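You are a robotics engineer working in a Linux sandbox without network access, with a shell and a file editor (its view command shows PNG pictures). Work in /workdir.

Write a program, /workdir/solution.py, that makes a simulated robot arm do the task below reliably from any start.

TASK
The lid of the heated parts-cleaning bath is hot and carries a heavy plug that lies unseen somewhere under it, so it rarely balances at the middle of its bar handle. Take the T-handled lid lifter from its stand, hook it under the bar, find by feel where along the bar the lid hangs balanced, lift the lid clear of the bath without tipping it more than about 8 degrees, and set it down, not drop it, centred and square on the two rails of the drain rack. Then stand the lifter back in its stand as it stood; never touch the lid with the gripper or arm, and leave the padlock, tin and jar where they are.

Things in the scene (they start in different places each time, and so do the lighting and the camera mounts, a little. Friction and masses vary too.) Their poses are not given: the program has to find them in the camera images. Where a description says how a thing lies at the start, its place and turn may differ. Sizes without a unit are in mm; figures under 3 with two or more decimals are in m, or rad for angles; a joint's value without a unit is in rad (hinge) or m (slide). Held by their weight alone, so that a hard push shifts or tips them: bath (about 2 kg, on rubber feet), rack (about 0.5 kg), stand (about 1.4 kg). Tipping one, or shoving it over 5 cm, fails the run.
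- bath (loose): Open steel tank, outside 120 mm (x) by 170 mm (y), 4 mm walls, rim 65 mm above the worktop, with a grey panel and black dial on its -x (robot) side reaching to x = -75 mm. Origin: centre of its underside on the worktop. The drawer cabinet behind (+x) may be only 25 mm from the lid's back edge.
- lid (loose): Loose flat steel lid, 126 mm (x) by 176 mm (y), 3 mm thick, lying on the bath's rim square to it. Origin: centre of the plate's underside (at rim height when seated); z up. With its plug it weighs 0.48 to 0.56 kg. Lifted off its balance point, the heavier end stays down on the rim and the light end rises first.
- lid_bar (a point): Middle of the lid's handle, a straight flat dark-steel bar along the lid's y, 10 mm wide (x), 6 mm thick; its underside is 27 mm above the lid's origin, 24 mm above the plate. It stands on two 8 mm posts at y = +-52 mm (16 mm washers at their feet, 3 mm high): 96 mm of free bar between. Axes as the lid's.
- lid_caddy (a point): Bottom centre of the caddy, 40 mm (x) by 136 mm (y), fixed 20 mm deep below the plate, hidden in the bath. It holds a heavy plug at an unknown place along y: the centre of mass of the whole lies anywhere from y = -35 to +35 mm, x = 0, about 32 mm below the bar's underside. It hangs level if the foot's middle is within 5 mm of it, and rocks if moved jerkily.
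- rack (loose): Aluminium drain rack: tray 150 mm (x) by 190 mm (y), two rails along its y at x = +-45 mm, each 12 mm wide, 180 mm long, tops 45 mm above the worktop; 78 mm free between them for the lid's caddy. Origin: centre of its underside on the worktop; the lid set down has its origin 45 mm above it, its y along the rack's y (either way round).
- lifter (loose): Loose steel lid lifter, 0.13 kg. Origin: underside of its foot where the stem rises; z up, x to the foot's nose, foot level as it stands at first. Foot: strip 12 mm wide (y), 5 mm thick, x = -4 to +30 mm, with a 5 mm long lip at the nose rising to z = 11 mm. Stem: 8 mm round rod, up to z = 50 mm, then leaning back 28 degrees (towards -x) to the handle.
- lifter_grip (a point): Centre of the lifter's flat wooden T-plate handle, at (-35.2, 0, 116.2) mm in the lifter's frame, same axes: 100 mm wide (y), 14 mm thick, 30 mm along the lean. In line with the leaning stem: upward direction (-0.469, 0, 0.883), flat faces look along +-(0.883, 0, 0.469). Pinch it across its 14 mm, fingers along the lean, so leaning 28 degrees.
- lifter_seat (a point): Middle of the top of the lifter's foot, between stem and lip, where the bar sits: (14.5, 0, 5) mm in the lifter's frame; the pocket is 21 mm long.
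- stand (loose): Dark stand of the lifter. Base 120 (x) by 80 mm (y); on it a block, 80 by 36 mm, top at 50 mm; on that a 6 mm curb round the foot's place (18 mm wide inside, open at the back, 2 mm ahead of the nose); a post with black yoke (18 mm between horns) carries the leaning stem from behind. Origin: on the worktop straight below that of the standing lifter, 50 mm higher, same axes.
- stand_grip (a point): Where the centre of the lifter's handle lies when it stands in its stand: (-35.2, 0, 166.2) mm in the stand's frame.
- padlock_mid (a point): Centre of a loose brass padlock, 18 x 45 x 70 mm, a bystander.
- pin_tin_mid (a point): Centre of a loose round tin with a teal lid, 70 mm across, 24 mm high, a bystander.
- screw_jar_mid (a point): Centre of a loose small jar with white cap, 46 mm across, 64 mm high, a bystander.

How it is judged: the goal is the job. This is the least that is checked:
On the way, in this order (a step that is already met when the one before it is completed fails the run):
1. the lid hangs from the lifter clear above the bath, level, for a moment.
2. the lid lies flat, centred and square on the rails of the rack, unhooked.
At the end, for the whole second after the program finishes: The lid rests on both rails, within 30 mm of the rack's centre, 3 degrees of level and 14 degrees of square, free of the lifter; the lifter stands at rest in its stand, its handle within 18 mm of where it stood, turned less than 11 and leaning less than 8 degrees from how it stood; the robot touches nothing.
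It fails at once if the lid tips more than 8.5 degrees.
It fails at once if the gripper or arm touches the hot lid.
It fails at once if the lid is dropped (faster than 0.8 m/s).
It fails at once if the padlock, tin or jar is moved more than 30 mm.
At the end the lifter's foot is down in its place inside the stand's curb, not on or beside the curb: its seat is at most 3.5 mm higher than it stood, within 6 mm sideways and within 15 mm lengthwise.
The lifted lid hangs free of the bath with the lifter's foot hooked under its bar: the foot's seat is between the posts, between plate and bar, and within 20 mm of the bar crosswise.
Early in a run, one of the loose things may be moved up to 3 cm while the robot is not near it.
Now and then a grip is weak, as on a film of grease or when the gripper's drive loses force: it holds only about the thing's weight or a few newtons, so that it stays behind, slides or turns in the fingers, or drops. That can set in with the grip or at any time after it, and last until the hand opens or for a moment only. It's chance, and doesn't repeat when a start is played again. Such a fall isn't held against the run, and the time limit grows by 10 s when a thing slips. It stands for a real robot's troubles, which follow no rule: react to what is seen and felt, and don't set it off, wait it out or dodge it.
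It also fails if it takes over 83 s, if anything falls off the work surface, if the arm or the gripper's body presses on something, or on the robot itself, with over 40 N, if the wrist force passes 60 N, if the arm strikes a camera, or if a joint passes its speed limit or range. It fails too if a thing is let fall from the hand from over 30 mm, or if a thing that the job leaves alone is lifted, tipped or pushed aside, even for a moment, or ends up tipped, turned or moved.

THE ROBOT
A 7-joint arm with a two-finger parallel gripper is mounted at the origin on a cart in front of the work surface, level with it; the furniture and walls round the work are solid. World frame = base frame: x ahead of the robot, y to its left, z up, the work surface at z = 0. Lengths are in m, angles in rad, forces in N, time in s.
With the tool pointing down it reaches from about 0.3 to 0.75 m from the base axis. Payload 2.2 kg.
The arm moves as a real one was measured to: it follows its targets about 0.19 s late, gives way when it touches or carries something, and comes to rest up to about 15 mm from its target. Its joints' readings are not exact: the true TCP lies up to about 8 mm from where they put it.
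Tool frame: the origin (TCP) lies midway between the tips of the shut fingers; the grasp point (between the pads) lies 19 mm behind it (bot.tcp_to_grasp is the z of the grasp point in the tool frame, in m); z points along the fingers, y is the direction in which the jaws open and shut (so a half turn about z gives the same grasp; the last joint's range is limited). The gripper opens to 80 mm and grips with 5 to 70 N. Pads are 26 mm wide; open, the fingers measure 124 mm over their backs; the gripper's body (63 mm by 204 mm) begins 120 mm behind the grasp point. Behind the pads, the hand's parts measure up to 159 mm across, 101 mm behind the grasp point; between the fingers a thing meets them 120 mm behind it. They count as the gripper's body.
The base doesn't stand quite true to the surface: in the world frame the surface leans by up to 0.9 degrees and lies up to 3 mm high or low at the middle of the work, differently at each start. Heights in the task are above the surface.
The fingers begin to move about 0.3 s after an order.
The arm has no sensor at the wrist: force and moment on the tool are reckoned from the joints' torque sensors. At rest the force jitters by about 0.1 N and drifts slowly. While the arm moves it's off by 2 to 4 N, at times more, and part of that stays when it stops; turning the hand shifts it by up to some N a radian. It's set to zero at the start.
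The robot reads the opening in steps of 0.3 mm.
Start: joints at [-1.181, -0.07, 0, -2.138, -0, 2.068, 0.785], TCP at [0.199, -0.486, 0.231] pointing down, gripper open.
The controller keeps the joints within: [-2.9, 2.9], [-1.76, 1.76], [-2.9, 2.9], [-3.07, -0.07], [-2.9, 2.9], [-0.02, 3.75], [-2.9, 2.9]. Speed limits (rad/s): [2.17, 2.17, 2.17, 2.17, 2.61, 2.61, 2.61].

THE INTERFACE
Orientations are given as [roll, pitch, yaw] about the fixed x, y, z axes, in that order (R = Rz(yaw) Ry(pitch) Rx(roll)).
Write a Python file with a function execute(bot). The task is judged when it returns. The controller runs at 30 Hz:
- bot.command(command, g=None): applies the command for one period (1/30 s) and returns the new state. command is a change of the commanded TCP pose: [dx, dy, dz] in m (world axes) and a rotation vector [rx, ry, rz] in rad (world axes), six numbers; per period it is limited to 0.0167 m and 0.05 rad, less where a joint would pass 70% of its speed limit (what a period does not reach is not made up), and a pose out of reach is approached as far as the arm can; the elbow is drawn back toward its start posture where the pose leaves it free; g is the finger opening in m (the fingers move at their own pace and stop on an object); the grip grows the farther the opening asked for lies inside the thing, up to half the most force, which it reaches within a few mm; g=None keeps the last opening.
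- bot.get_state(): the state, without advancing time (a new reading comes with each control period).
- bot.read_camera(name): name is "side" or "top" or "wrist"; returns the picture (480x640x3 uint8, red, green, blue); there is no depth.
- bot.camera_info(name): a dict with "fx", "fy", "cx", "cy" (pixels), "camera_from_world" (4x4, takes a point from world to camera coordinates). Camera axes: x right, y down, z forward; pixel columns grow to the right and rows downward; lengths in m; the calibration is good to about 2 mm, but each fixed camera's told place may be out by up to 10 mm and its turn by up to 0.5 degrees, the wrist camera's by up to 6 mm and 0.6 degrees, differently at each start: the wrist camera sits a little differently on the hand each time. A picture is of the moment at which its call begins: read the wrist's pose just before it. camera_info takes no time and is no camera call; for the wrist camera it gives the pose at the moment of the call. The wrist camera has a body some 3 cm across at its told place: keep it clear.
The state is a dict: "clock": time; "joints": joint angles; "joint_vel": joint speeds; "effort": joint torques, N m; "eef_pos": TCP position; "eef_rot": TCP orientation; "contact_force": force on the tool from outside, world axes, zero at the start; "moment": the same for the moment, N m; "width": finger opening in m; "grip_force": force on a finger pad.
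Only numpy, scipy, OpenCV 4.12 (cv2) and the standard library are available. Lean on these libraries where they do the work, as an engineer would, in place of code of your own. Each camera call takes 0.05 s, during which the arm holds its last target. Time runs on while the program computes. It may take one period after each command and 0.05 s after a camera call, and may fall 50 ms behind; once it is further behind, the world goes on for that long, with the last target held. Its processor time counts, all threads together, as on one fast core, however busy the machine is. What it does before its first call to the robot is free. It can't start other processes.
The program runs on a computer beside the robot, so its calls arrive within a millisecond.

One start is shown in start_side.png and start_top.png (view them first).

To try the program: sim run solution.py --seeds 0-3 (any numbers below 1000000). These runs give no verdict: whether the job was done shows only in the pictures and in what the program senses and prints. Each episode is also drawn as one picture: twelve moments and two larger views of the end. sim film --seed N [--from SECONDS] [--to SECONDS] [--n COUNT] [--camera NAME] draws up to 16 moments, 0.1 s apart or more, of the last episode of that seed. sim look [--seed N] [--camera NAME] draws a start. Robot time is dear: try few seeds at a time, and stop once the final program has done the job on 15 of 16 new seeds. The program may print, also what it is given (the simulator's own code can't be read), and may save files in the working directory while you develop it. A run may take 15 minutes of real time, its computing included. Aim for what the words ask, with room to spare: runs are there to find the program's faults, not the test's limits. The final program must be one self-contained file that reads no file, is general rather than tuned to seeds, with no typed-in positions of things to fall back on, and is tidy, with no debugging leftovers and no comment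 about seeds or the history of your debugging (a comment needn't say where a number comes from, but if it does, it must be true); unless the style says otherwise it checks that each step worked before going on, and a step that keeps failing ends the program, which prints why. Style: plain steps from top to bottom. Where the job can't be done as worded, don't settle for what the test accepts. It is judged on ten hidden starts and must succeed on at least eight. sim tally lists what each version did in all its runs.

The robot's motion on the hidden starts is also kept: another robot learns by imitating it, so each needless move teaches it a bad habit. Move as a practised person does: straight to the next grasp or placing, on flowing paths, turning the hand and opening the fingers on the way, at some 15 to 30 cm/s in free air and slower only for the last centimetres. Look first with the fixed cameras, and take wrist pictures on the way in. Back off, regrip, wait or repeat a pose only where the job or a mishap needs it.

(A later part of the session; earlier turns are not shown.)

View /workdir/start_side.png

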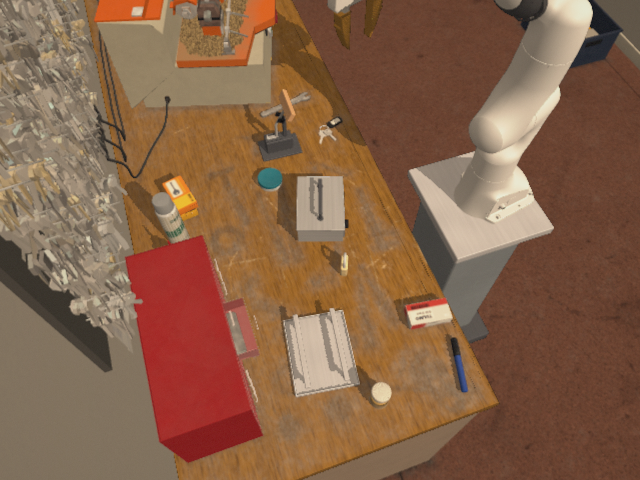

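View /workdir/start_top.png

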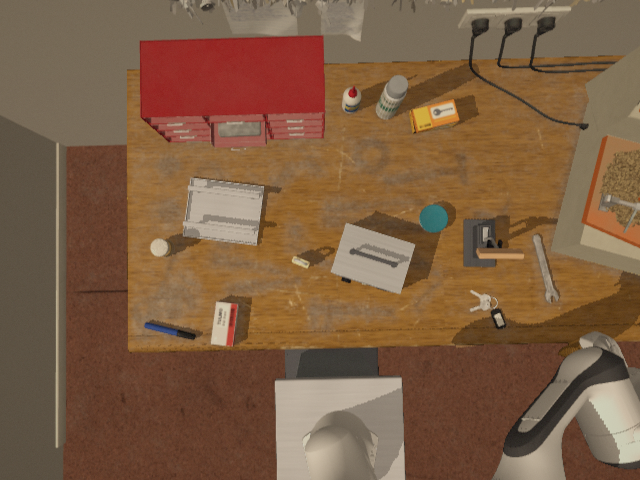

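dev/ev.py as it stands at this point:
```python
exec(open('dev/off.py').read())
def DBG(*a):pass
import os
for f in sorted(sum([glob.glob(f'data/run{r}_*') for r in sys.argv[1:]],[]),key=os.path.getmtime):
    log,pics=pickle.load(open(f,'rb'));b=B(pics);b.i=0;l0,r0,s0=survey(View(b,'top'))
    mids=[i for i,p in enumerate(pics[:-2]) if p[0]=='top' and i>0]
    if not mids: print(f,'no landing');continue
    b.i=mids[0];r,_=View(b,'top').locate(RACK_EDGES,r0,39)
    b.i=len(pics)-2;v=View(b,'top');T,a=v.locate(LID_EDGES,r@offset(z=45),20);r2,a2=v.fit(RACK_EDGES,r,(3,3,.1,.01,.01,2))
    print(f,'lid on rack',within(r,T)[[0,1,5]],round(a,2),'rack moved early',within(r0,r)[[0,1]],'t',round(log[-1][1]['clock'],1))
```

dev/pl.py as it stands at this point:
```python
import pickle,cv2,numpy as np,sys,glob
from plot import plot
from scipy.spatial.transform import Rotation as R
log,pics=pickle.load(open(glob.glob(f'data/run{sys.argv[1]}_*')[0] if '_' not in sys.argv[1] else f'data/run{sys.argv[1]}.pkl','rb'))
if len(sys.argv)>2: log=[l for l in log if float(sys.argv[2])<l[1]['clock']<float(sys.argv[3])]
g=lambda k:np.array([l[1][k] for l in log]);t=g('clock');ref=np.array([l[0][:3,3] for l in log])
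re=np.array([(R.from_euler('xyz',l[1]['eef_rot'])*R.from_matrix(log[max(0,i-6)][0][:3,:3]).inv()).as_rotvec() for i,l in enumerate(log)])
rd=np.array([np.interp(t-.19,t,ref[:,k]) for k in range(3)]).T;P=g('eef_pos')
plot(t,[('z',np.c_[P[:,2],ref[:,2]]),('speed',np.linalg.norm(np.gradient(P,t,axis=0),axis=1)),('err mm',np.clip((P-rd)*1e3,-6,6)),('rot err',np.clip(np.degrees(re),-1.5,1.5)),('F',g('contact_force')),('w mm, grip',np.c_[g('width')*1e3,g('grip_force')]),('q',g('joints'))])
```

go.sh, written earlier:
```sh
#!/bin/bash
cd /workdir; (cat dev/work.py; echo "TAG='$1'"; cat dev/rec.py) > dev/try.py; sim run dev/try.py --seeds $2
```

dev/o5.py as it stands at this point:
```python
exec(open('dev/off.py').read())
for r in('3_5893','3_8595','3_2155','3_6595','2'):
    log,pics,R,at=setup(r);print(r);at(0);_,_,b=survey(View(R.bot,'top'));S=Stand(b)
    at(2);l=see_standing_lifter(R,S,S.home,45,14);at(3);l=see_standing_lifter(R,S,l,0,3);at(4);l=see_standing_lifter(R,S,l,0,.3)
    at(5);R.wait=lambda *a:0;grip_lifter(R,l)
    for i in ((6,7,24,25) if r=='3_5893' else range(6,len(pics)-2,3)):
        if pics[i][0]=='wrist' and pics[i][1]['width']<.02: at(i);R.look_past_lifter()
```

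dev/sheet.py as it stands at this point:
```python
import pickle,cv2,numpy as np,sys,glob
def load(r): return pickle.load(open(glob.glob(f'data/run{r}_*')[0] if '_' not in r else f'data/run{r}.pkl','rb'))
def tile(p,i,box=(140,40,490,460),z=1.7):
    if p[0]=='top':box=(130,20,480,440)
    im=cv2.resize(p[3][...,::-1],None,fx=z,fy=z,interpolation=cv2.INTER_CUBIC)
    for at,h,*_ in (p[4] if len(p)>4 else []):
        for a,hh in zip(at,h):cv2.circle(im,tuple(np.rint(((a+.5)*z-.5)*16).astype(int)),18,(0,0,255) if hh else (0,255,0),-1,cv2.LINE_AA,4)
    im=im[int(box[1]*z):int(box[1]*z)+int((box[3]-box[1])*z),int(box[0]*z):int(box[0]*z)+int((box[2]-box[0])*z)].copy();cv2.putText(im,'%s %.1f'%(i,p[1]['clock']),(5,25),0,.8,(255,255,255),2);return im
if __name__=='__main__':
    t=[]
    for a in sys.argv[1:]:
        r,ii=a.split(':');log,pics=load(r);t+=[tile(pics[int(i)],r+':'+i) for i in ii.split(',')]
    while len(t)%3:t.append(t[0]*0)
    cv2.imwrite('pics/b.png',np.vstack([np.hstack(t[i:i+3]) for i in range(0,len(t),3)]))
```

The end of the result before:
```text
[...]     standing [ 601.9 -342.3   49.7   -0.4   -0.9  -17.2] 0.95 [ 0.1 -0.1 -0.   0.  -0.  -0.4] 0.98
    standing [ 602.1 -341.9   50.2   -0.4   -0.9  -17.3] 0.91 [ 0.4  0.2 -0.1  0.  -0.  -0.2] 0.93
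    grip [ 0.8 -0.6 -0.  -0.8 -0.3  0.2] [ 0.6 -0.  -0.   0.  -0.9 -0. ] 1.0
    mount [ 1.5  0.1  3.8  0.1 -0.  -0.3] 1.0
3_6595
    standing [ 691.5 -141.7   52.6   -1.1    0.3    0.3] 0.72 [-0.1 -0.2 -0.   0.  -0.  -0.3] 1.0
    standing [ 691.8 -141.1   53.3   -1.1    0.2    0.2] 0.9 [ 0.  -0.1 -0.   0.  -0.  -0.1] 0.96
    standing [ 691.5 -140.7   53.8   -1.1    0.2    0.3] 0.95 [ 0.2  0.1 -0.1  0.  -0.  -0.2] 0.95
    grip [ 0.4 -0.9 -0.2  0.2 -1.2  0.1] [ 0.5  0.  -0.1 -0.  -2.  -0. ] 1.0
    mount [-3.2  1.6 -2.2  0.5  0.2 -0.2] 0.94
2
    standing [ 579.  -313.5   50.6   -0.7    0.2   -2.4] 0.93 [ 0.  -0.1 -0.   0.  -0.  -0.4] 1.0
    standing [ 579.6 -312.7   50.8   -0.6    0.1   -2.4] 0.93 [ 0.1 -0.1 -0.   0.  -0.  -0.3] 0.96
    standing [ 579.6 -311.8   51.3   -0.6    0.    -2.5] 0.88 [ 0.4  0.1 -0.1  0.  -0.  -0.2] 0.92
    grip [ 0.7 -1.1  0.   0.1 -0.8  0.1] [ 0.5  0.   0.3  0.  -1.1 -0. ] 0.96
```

```bash
cd /workdir; export OPENBLAS_NUM_THREADS=1; dev/go.sh 4 2,4,5,6 > /tmp/o4 || dev/go.sh 4 4-7 > /tmp/o4; grep -v ' slip \[.* 0.0$' /tmp/o4; python3 dev/ev.py 4
```

```text
seed 2: ran (45.83 s, 0.24 s of it while the program computed)
  peaks (forces smoothed over 0.04 s; joint_speed as a share of its limit): {'wrist_N': 7.81, 'joint_speed': 0.54}
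  printed:
    0.2 p0 survey [615.5 324.1  65.    0.   -0.   -6.8] [ 541.9 -116.4    0.    -0.    -0.   -12.8] [ 531.3 -359.    50.     0.     0.    -1. ]
    0.3 p1 mount [-4.1  1.1  0.1 -0.2  0.2  0.2] 1.0
    2.8 p2 standing [ 527.8 -369.2   45.9   -0.6   -0.     0.2] 0.98 [-0.   0.  -0.   0.  -0.  -0.1] 0.98
    3.3 p3 standing [ 528.1 -368.6   45.7   -0.5   -0.1    0.2] 0.98 [ 0.   0.  -0.   0.  -0.  -0.1] 0.94
    4.1 p4 standing [ 528.4 -367.5   45.7   -0.4   -0.1    0.1] 0.83 [ 0.1  0.2 -0.   0.  -0.   0. ] 0.94
    4.9 p5 grip [ 0.8 -0.4 -0.5  0.  -0.1  0.1] [ 0.5  0.  -1.   0.  -0.8 -0. ] 0.92
    8.3 p7 slip [ 0.3  0.1 -0.5] 0.67 3.0
    8.3 p7 SLIP [-0.4  4.8 -0.5] 1.0
    the lifter has slipped; taking it back to its stand for a fresh grip
    11.4 p8 stand [-0.3 -1.6 -0.4 -0.  -0.  -0. ] 0.88
    11.8 p9 stand [ 0.   0.7  0.2 -0.  -0.  -0. ] 0.89
    12.8 p9 seat [ 0.4 -0.3  1.4 -0.1 -0.1  0. ] 0.16
    13.8 p10 standing [ 527.9 -367.2   46.1   -0.8   -0.5    0.8] 0.97 [-0.  -0.2 -0.   0.  -0.  -0.7] 0.94
    14.1 p11 standing [ 527.6 -367.6   45.3   -0.8   -0.4    0.8] 0.93 [ 0.1 -0.3 -0.   0.  -0.  -0.8] 0.96
    15.0 p12 standing [ 528.3 -367.1   45.5   -0.8   -0.4    0.8] 0.84 [ 0.2 -0.  -0.1  0.  -0.  -0.7] 0.92
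    15.8 p13 grip [-0.1 -0.6 -0.3  0.  -0.   0.1] [-0.3  0.  -0.6  0.  -0.8 -0. ] 0.92
    17.3 p15 slip [ 1.2  0.4 -0.2] 0.33 32.0
    17.3 p15 SLIP [ 2.  30.7  0.6] 1.0
    19.7 p15 seat [ 0.7  0.1  1.4 -0.1 -0.2 -0.1] -2.13
    the grip on the lifter is not sound; gripping again
    20.7 p16 standing [ 527.7 -368.1   46.3   -1.    -0.4   -0.6] 0.93 [-0.   0.3  0.   0.   0.   0.6] 0.93
    21.3 p17 standing [ 527.7 -368.5   45.2   -1.    -0.4   -0.7] 0.95 [-0.   0.3  0.   0.   0.   0.7] 0.95
    22.1 p18 standing [ 528.2 -368.    45.4   -1.    -0.4   -0.8] 0.88 [ 0.2  0.8 -0.   0.  -0.   0.8] 0.92
    22.9 p19 grip [-0.3 -0.7 -0.6 -0.  -0.   0.2] [-0.3  0.  -1.1  0.  -0.7 -0. ] 0.96
    26.3 p21 lid [609.1 322.   71.2   0.1  -1.   -5.5] 0.94
    26.6 p22 lid [610.1 322.6  72.4   0.   -1.   -5.6] 0.97
    27.2 p23 lid [610.9 323.1  72.9   0.1  -1.1  -5.7] 0.92
    28.2 p24 lid [611.2 322.7  73.2   0.3  -1.2  -5.7] 0.94
    28.2 p24 hooked [-17.2   0.1   9.   -0.1  -0.    0. ]
    29.6 p25 raised [-0.8 -3.   4.4 -3.7  0.4  0.1] 1.0
    29.6 p25 trial [-13.2  -0.5  25.6  -0.1   0.    0. ] 6.95 -3.66 4.12
    at y = +1 mm: 4.1 N, tilt -3.7 degrees, low end up 2.0 mm
    30.6 p26 lid [610.  320.3  73.7   0.4  -1.2  -5.7] 0.99
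    32.7 p27 raised [-1.9  0.8  0.8 -0.6  0.5 -0.2] 0.77
    32.7 p27 trial [-13.1  20.5  23.9  -0.1   0.1  -0.1] 3.57 -0.56 6.33
    at y = +20 mm: 6.3 N, tilt -0.6 degrees, low end up 3.0 mm
    33.7 p28 raised [-0.5  0.2  0.1 -1.  -0.2 -0.4] 0.77
    33.7 p29 landing [-1.7  2.1 -0.1] 0.6 0.8 [ 556.7 -106.1    0.    -0.    -0.   -12.8] 1.0
    37.8 p29 landed [ 1.2  0.5 -8.5  0.  -0.2  0.1] -2.81 -0.43
    39.3 p31 unhooked [ 1.   2.8  0.8  0.2 -0.1  0.4] 0.8
    41.4 p32 stand [-0.5 -1.2 -1.   0.  -0.  -0. ] 0.86
    41.8 p33 stand [ 0.1  0.9  0.4  0.  -0.  -0. ] 0.88
    43.0 p33 seat [ 0.8 -0.3  1.5 -0.1 -0.1  0. ] -1.06
    44.4 p34 standing [ 527.8 -368.3   45.5   -0.9   -0.4   -0.2] 0.98 [-0.1  0.4 -0.   0.  -0.   0.2] 0.96
    44.4 p34 final [ 0.1 -0.2 -0.1 -0.1 -0.  -0.2]
    done: the lid is on the rack and the lifter in its stand
    saved /workdir/data/run4_5893.pkl t=44.5 q4min -2.86
seed 4: ran (25.27 s, 0.2 s of it while the program computed)
  peaks (forces smoothed over 0.04 s; joint_speed as a share of its limit): {'wrist_N': 6.75, 'joint_speed': 0.47}
  printed:
    0.2 p0 survey [521.3 361.4  65.   -0.    0.  -12.2] [566.3  60.7   0.    0.   -0.   -9.8] [ 673.9 -135.2   50.     0.     0.    -1.6]
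    0.2 p1 mount [ 1.6  0.1  3.9  0.2  0.1 -0.1] 1.0
    2.8 p2 standing [ 691.5 -142.2   52.9   -1.2    0.3    0.3] 0.69 [ 0.  -0.2 -0.   0.  -0.  -0.2] 1.0
    3.3 p3 standing [ 691.9 -141.3   53.8   -1.2    0.2    0.4] 0.97 [ 0.  -0.1 -0.   0.  -0.  -0.3] 0.96
    4.1 p4 standing [ 691.5 -140.7   54.2   -1.2    0.2    0.5] 0.97 [ 0.4  0.  -0.1  0.  -0.  -0.3] 0.93
    4.9 p5 grip [ 0.  -0.6 -0.8 -0.  -0.  -0. ] [-0.3  0.  -0.5  0.  -0.5 -0. ] 1.0
    7.8 p7 lid [531.2 361.3  70.8  -0.3  -0.4 -10.4] 0.97
    8.1 p8 lid [532.3 362.5  72.4  -0.5  -0.5 -10.5] 0.99
    8.8 p9 lid [532.3 363.4  72.6  -0.5  -0.4 -10.5] 0.96
    9.8 p10 lid [532.2 363.   72.5  -0.5  -0.4 -10.6] 1.0
    9.8 p10 hooked [-16.9   0.4   9.2   0.    0.1  -0. ]
    11.9 p11 raised [-1.2 -1.2 -0.3 -0.9  1.3 -0. ] 1.0
    11.9 p11 trial [-12.8  -0.2  25.4  -0.    0.   -0. ] 2.58 -0.85 4.53
    12.4 p12 raised [-1.  -1.1  2.2 -1.   1.2 -0.1] 0.99
    12.4 p12 trial [-12.4   0.2  28.1  -0.    0.    0. ] 5.08 -0.98 4.83
    at y = +1 mm: 4.8 N, tilt -1.0 degrees, low end up 3.7 mm
    13.3 p13 raised [-1.3 -1.1 -0.3 -0.9  1.8  0. ] 0.85
    13.4 p14 landing [11.5  2.2 -0.3] 1.63 0.82 [584.1  52.    0.    0.   -0.   -9.8] 1.0
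    16.7 p14 landed [ 1.5  1.4 -0.3  0.1 -0.3  0.1] -2.69 -1.49
    18.1 p16 unhooked [-1.3  0.3 -1.  -0.3  0.1  0. ] 0.94
    19.9 p17 stand [ 0.3 -2.1 -1.   0.  -0.  -0. ] 0.9
    20.4 p18 stand [-0.   0.9 -0.3  0.  -0.   0. ] 0.9
    22.0 p18 seat [ 1.8 -0.4  3.   0.  -0.4 -0. ] -6.0
    23.8 p19 standing [ 691.5 -143.4   52.7   -1.2    0.1    0.8] 0.81 [ 0.7  1.6 -0.   0.  -0.  -0.7] 0.98
    23.8 p19 final [-0.3 -1.8  0.1  0.2 -0.   0.3]
    done: the lid is on the rack and the lifter in its stand
    saved /workdir/data/run4_6595.pkl t=23.9 q4min -2.69
seed 5: ran (30.77 s, 0.42 s of it while the program computed)
  peaks (forces smoothed over 0.04 s; joint_speed as a share of its limit): {'wrist_N': 6.64, 'joint_speed': 0.43}
  printed:
    0.5 p0 survey [479.2   2.7  65.    0.    0.   -4.1] [517.9 351.9   0.    0.   -0.  -13.4] [ 655.6 -214.4   50.     0.     0.   -16.2]
    0.5 p1 mount [ 4.6  1.6  1.7 -0.1  0.1  0.1] 0.99
    2.8 p2 standing [ 666.4 -220.2   45.6   -0.     0.1  -14.7] 0.93 [-0.  -0.1 -0.  -0.  -0.  -0.1] 1.0
    3.4 p3 standing [ 666.4 -219.2   47.6    0.    -0.2  -14.8] 0.95 [ 0.1  0.1 -0.   0.  -0.   0. ] 0.98
    4.2 p4 standing [ 666.1 -218.5   48.     0.    -0.2  -14.7] 0.91 [ 0.3  0.2 -0.1  0.  -0.   0. ] 0.93
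    5.0 p5 grip [ 0.5 -0.8 -0.7 -0.   0.   0.1] [ 0.2 -0.  -0.5 -0.  -0.7  0. ] 1.0
    7.1 p7 lid [485.4  -0.8  67.1  -0.2  -0.5  -2.8] 0.96
    7.4 p8 lid [485.7   0.3  67.9  -0.1  -0.7  -2.9] 0.96
    8.1 p9 lid [486.1   1.9  67.8  -0.   -0.9  -2.8] 0.9
    9.1 p10 lid [486.2   2.1  67.7   0.1  -0.7  -2.7] 1.0
    9.1 p10 hooked [-17.4   0.    9.   -0.    0.1  -0.2]
    10.6 p11 raised [0.5 0.7 1.4 1.8 0.3 0. ] 1.0
    10.6 p11 trial [-13.    0.4  25.4   0.1   0.1  -0.1] 4.22 1.81 6.01
    at y = +0 mm: 6.0 N, tilt +1.8 degrees, low end up 1.7 mm
    11.4 p12 lid [485.7   1.6  67.9   0.2  -0.5  -2.5] 0.99
    12.7 p13 raised [ 0.5  0.   1.2 -3.  -0.1  0. ] 0.97
    12.7 p13 trial [-12.8  -9.8  25.4   0.    0.1   0.1] 4.5 -3.0 4.52
    at y = -11 mm: 4.5 N, tilt -3.0 degrees, low end up -0.2 mm
    13.5 p14 lid [485.    2.5  67.7   0.2  -0.6  -2.9] 0.99
    14.9 p15 raised [ 0.2  2.1  0.9  2.2  0.2 -0.1] 0.98
    14.9 p15 trial [-13.    2.   24.9  -0.1   0.1   0.2] 3.68 2.2 5.33
    at y = +1 mm: 5.3 N, tilt +2.2 degrees, low end up 0.6 mm
    15.6 p16 lid [484.    3.2  67.5   0.2  -0.6  -2.9] 0.98
    16.9 p17 raised [ 0.1  1.4  1.   1.3  0.4 -0.1] 0.99
    16.9 p17 trial [-13.1   0.4  25.    0.1   0.1  -0.2] 3.82 1.27 4.85
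    at y = -1 mm: 4.9 N, tilt +1.3 degrees, low end up 2.1 mm
    17.9 p18 raised [1.3 1.4 0.  1.  0.2 0.1] 0.98
    17.9 p19 landing [ 7.5 -1.6  0.1] 1.05 0.92 [492.  363.8   0.    0.   -0.  -13.4] 0.96
    21.3 p19 landed [-0.2  0.9  3.1  0.2  0.5 -0.2] -2.55 1.99
    22.7 p21 unhooked [-0.1 -0.2 -0.4  0.2 -0.2 -0.1] 0.88
    25.9 p22 stand [ 0.4 -1.9 -2.3 -0.  -0.  -0.1] 0.89
    26.4 p23 stand [-0.1  0.9  0.4  0.  -0.   0. ] 0.9
    28.1 p23 seat [ 1.6 -0.2  1.9  0.  -0.3  0.1] -5.01
    29.4 p24 standing [ 665.9 -220.6   45.7    0.    -0.2  -15. ] 0.81 [ 0.4  1.4 -0.   0.  -0.   0.3] 1.0
    29.4 p24 final [-0.1 -1.1 -0.  -0.1 -0.  -0.2]
    done: the lid is on the rack and the lifter in its stand
    saved /workdir/data/run4_8502.pkl t=29.5 q4min -3.04
seed 6: ran (26.51 s, 0.46 s of it while the program computed)
  peaks (forces smoothed over 0.04 s; joint_speed as a share of its limit): {'wrist_N': 6.85, 'joint_speed': 0.45}
  printed:
    0.5 p0 survey [551.5 331.4  65.    0.    0.  -14.7] [ 615.7 -152.3    0.    -0.    -0.    -4.6] [ 515.1 -331.2   50.     0.     0.   -24.3]
    0.6 p1 mount [-0.1  1.7 -5.1  0.2  0.1 -0.1] 1.0
    2.8 p2 standing [ 517.3 -332.5   52.3   -1.     0.7  -23.5] 0.95 [ 0.  -0.1 -0.   0.  -0.  -0.1] 1.0
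    3.3 p3 standing [ 518.4 -331.7   51.9   -1.     0.7  -23.6] 0.97 [ 0. -0. -0. -0. -0. -0.] 0.98
    4.1 p4 standing [ 518.6 -330.7   52.1   -1.     0.7  -23.6] 0.9 [ 0.3  0.6 -0.   0.  -0.   0. ] 0.94
    4.9 p5 grip [ 0.2 -0.8 -0.5 -0.   0.  -0. ] [-0.4  0.   0.3  0.  -0.7 -0. ] 1.0
    8.2 p7 lid [555.8 335.5  71.1  -0.4  -0.2 -13.9] 0.96
    8.4 p8 lid [557.1 336.3  72.1  -0.4  -0.3 -14. ] 0.99
    9.1 p9 lid [558.1 337.4  72.4  -0.2  -0.4 -13.9] 0.95
    10.1 p10 lid [557.9 336.9  72.6  -0.1  -0.4 -14. ] 0.99
    10.1 p10 hooked [-16.9   1.2   9.    0.    0.1  -0. ]
    11.5 p11 raised [ 0.7 -1.4  3.7 -3.9  0.2  0.4] 1.0
    11.5 p11 trial [-12.5   1.3  25.8   0.1   0.    0.1] 6.17 -3.93 4.28
    at y = +2 mm: 4.3 N, tilt -3.9 degrees, low end up 0.9 mm
    12.2 p12 lid [556.8 335.   72.6   0.1  -0.4 -14.2] 0.93
    13.8 p13 raised [-1.   0.9  1.   1.   0.6  0.7] 0.77
    13.8 p13 trial [-12.7  21.4  24.4   0.    0.   -0. ] 4.23 0.99 5.44
    at y = +21 mm: 5.4 N, tilt +1.0 degrees, low end up 2.5 mm
    14.8 p14 raised [ 0.5  0.5 -0.1  0.7  0.5  0.7] 0.71
    14.9 p15 landing [9.4 7.4 0.1] 1.56 0.87 [ 639.  -154.6    0.    -0.    -0.    -4.6] 0.84
    19.4 p15 landed [ 3.5 -0.2 -4.9 -0.  -0.5 -0. ] -2.89 -3.9
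    20.6 p17 unhooked [-3.4  2.1  0.5 -0.4 -0.2 -0.4] 0.84
    22.3 p18 stand [ 0.3 -2.4  0.7  0.  -0.  -0.1] 0.88
    22.8 p19 stand [-0.   1.1 -0.3  0.  -0.   0. ] 0.88
    23.8 p19 seat [-0.  -0.   1.4 -0.  -0.1  0. ] -0.74
    25.1 p20 standing [ 517.5 -333.    52.3   -1.     0.6  -23.9] 0.97 [ 0.2  1.7 -0.1  0.  -0.   0.2] 0.98
    25.1 p20 final [ 0.1 -1.   0.  -0.1  0.  -0.1]
    done: the lid is on the rack and the lifter in its stand
    saved /workdir/data/run4_9979.pkl t=25.2 q4min -2.72
seed 2 drawn, picture: /workdir/pics/film_24_2.png
seed 4 drawn, picture: /workdir/pics/film_24_4.png
seed 5 drawn, picture: /workdir/pics/film_24_5.png
seed 6 drawn, picture: /workdir/pics/film_24_6.png
4 run
data/run4_6595.pkl lid on rack [-2.8  4.4  0. ] 0.71 rack moved early [19.  -5.6] t 23.8
data/run4_9979.pkl lid on rack [3.4 2.7 0.8] 0.81 rack moved early [23.5 -0.5] t 25.1
data/run4_8502.pkl lid on rack [ 3.8 -3.8 -0.3] 0.64 rack moved early [-27.9   5.6] t 29.3
data/run4_5893.pkl lid on rack [-0.2  1.4 -1.4] 0.51 rack moved early [12.2 13.3] t 44.3
```

```bash
cd /workdir; export OPENBLAS_NUM_THREADS=1; python3 dev/pl.py 4_6595 19 24; python3 dev/sheet.py 4_6595:3,18,19; cat > dev/o6.py <<'E'
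exec(open('dev/off.py').read())
import os
def DBG(*a):pass
for f in sorted(sum([glob.glob(f'data/run{r}_*') for r in sys.argv[1:]],[]),key=os.path.getmtime):
    r=f[8:-4];log,pics,R,at=setup(r);at(0);_,_,b=survey(View(R.bot,'top'));S=Stand(b);o=[]
    at(2);l=see_standing_lifter(R,S,S.home,45,14);at(3);l=see_standing_lifter(R,S,l,0,3)
    for i in (3,len(pics)-3):
        at(i);v,_=R.look();h,a=v.fit(HANDLE_EDGES,v.search(HANDLE_EDGES,l,x=(6,1),y=(5,1),z=(7,1)),(5,5,5,.01,.01,3));v.hide(h,LIFTER_HULLS[0]);bb,a2=v.locate(BASE_EDGES,S.base,8,4);o.append(within(bb,h))
    print(r,'lifter vs base, end minus start',(o[1]-o[0])[[0,1,2,5]])
E
python3 dev/o6.py 2 4
```

View /workdir/pics/a.png

View /workdir/pics/b.png

```text
2_8520 lifter vs base, end minus start [-0.1 -1.8 -0.2  0.1]
4_6595 lifter vs base, end minus start [-0.5 -1.8 -1.6  0.3]
4_9979 lifter vs base, end minus start [-0.8 -1.5  1.2 -0.3]
4_8502 lifter vs base, end minus start [-0.7 -1.5 -0.5 -0.2]
4_5893 lifter vs base, end minus start [-0.6  1.1 -0.5 -0.1]
```

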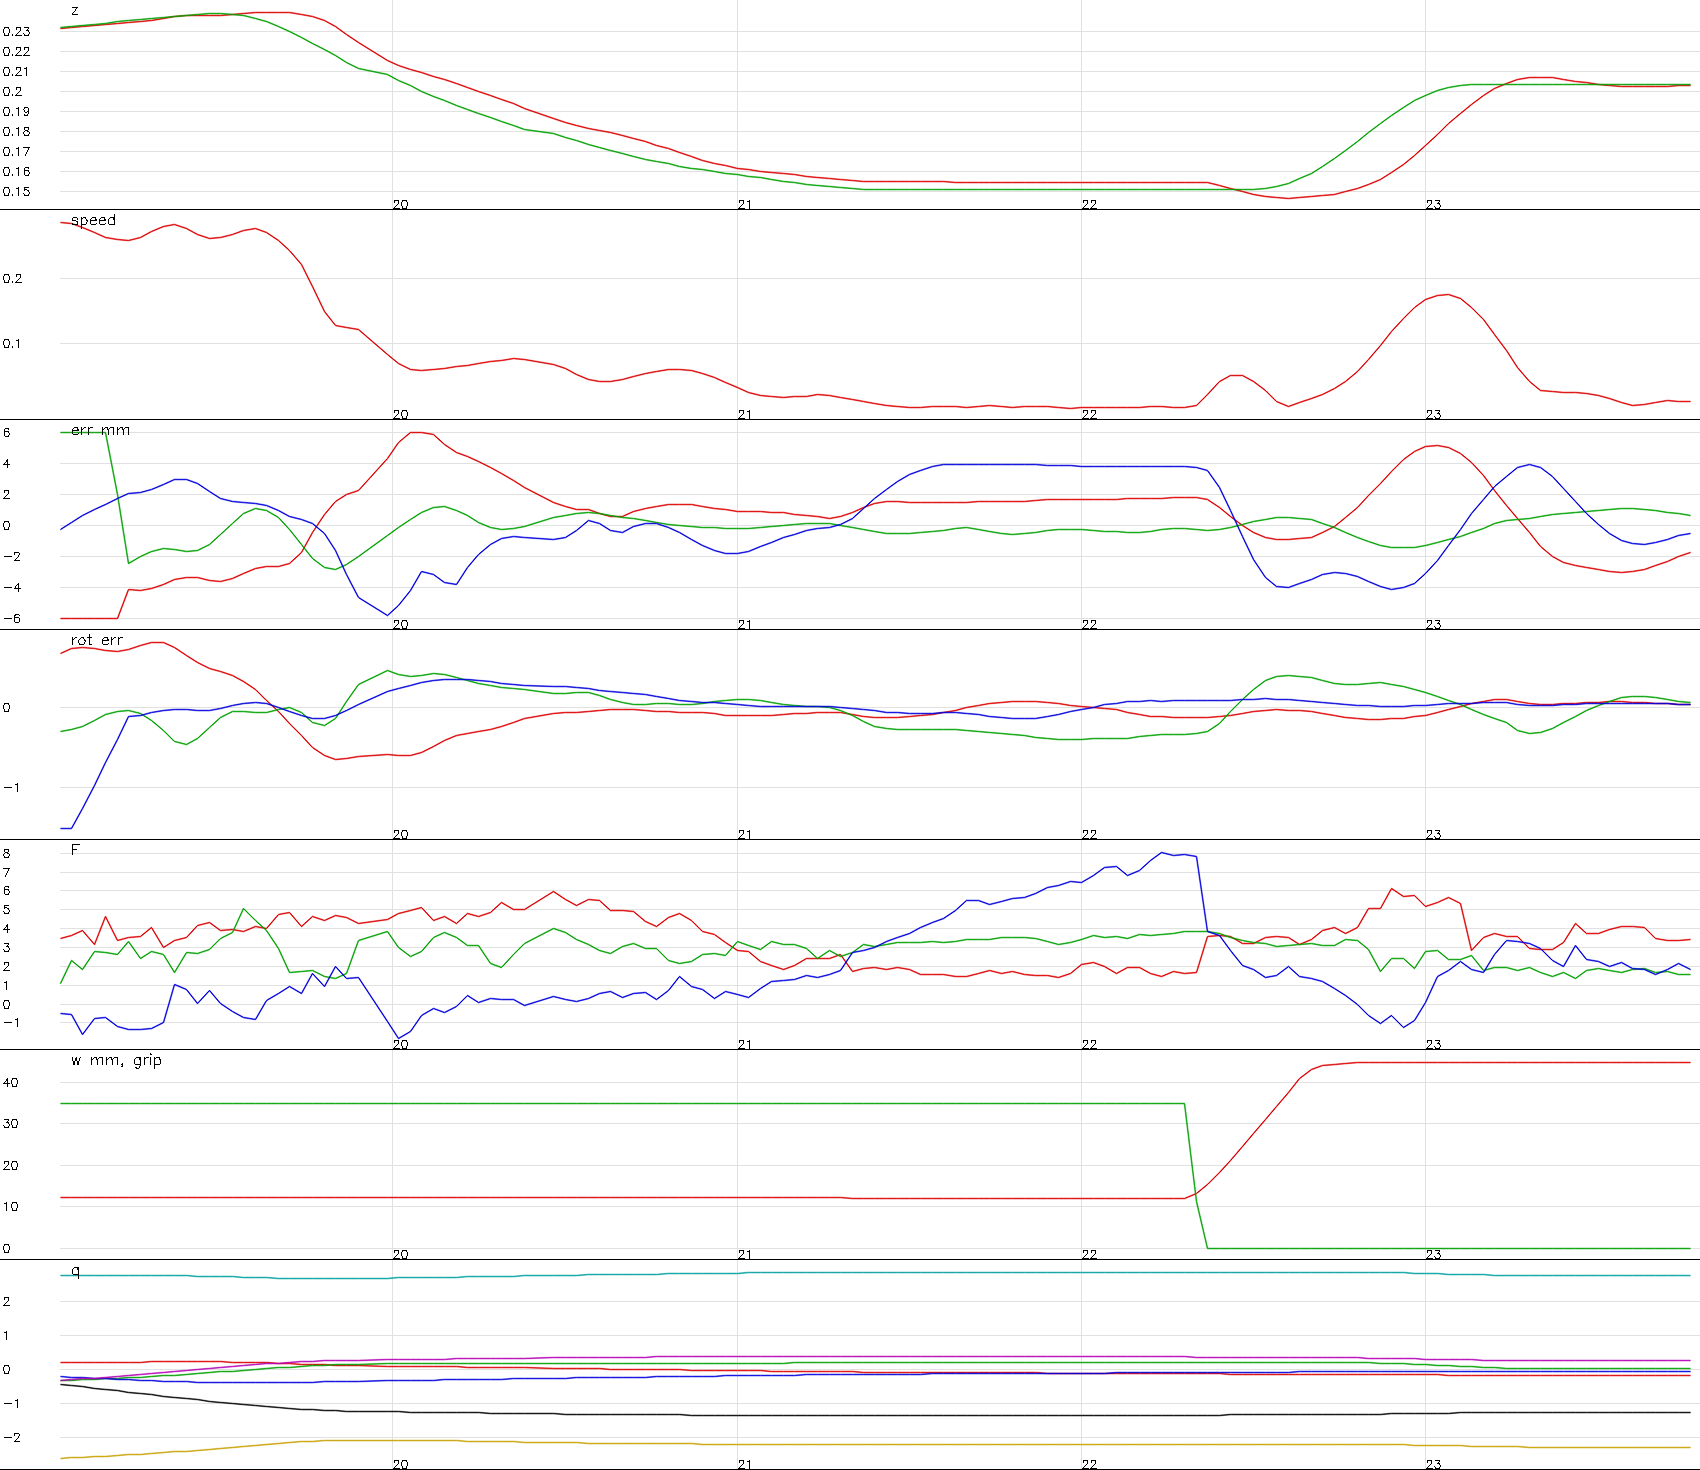

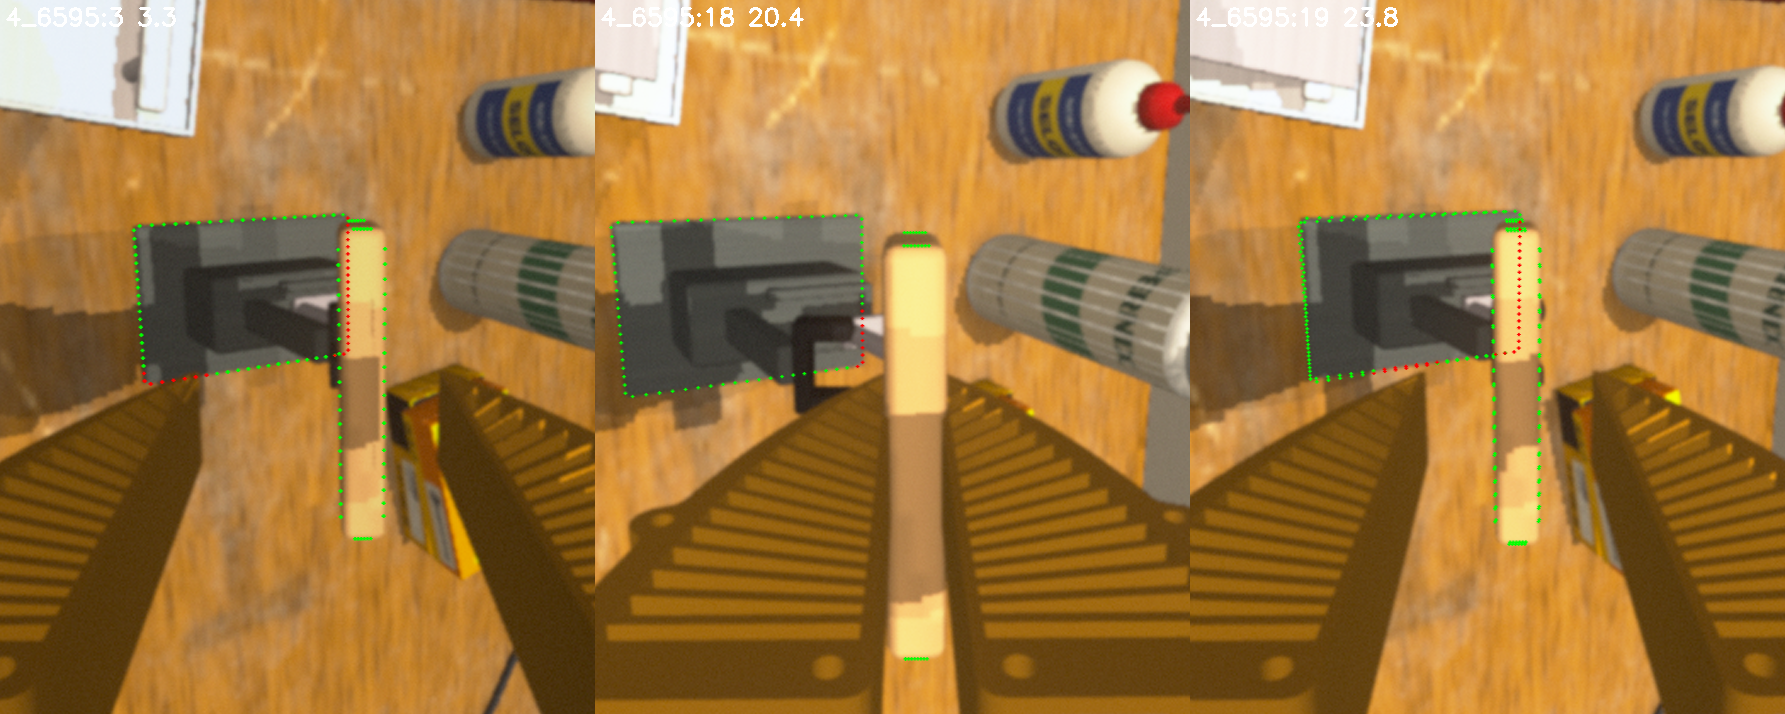

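```bash
cd /workdir; python3 dev/pl.py 4_5893 4 21; python3 dev/sheet.py 4_5893:7,14,15
```

View /workdir/pics/a.png

View /workdir/pics/b.png

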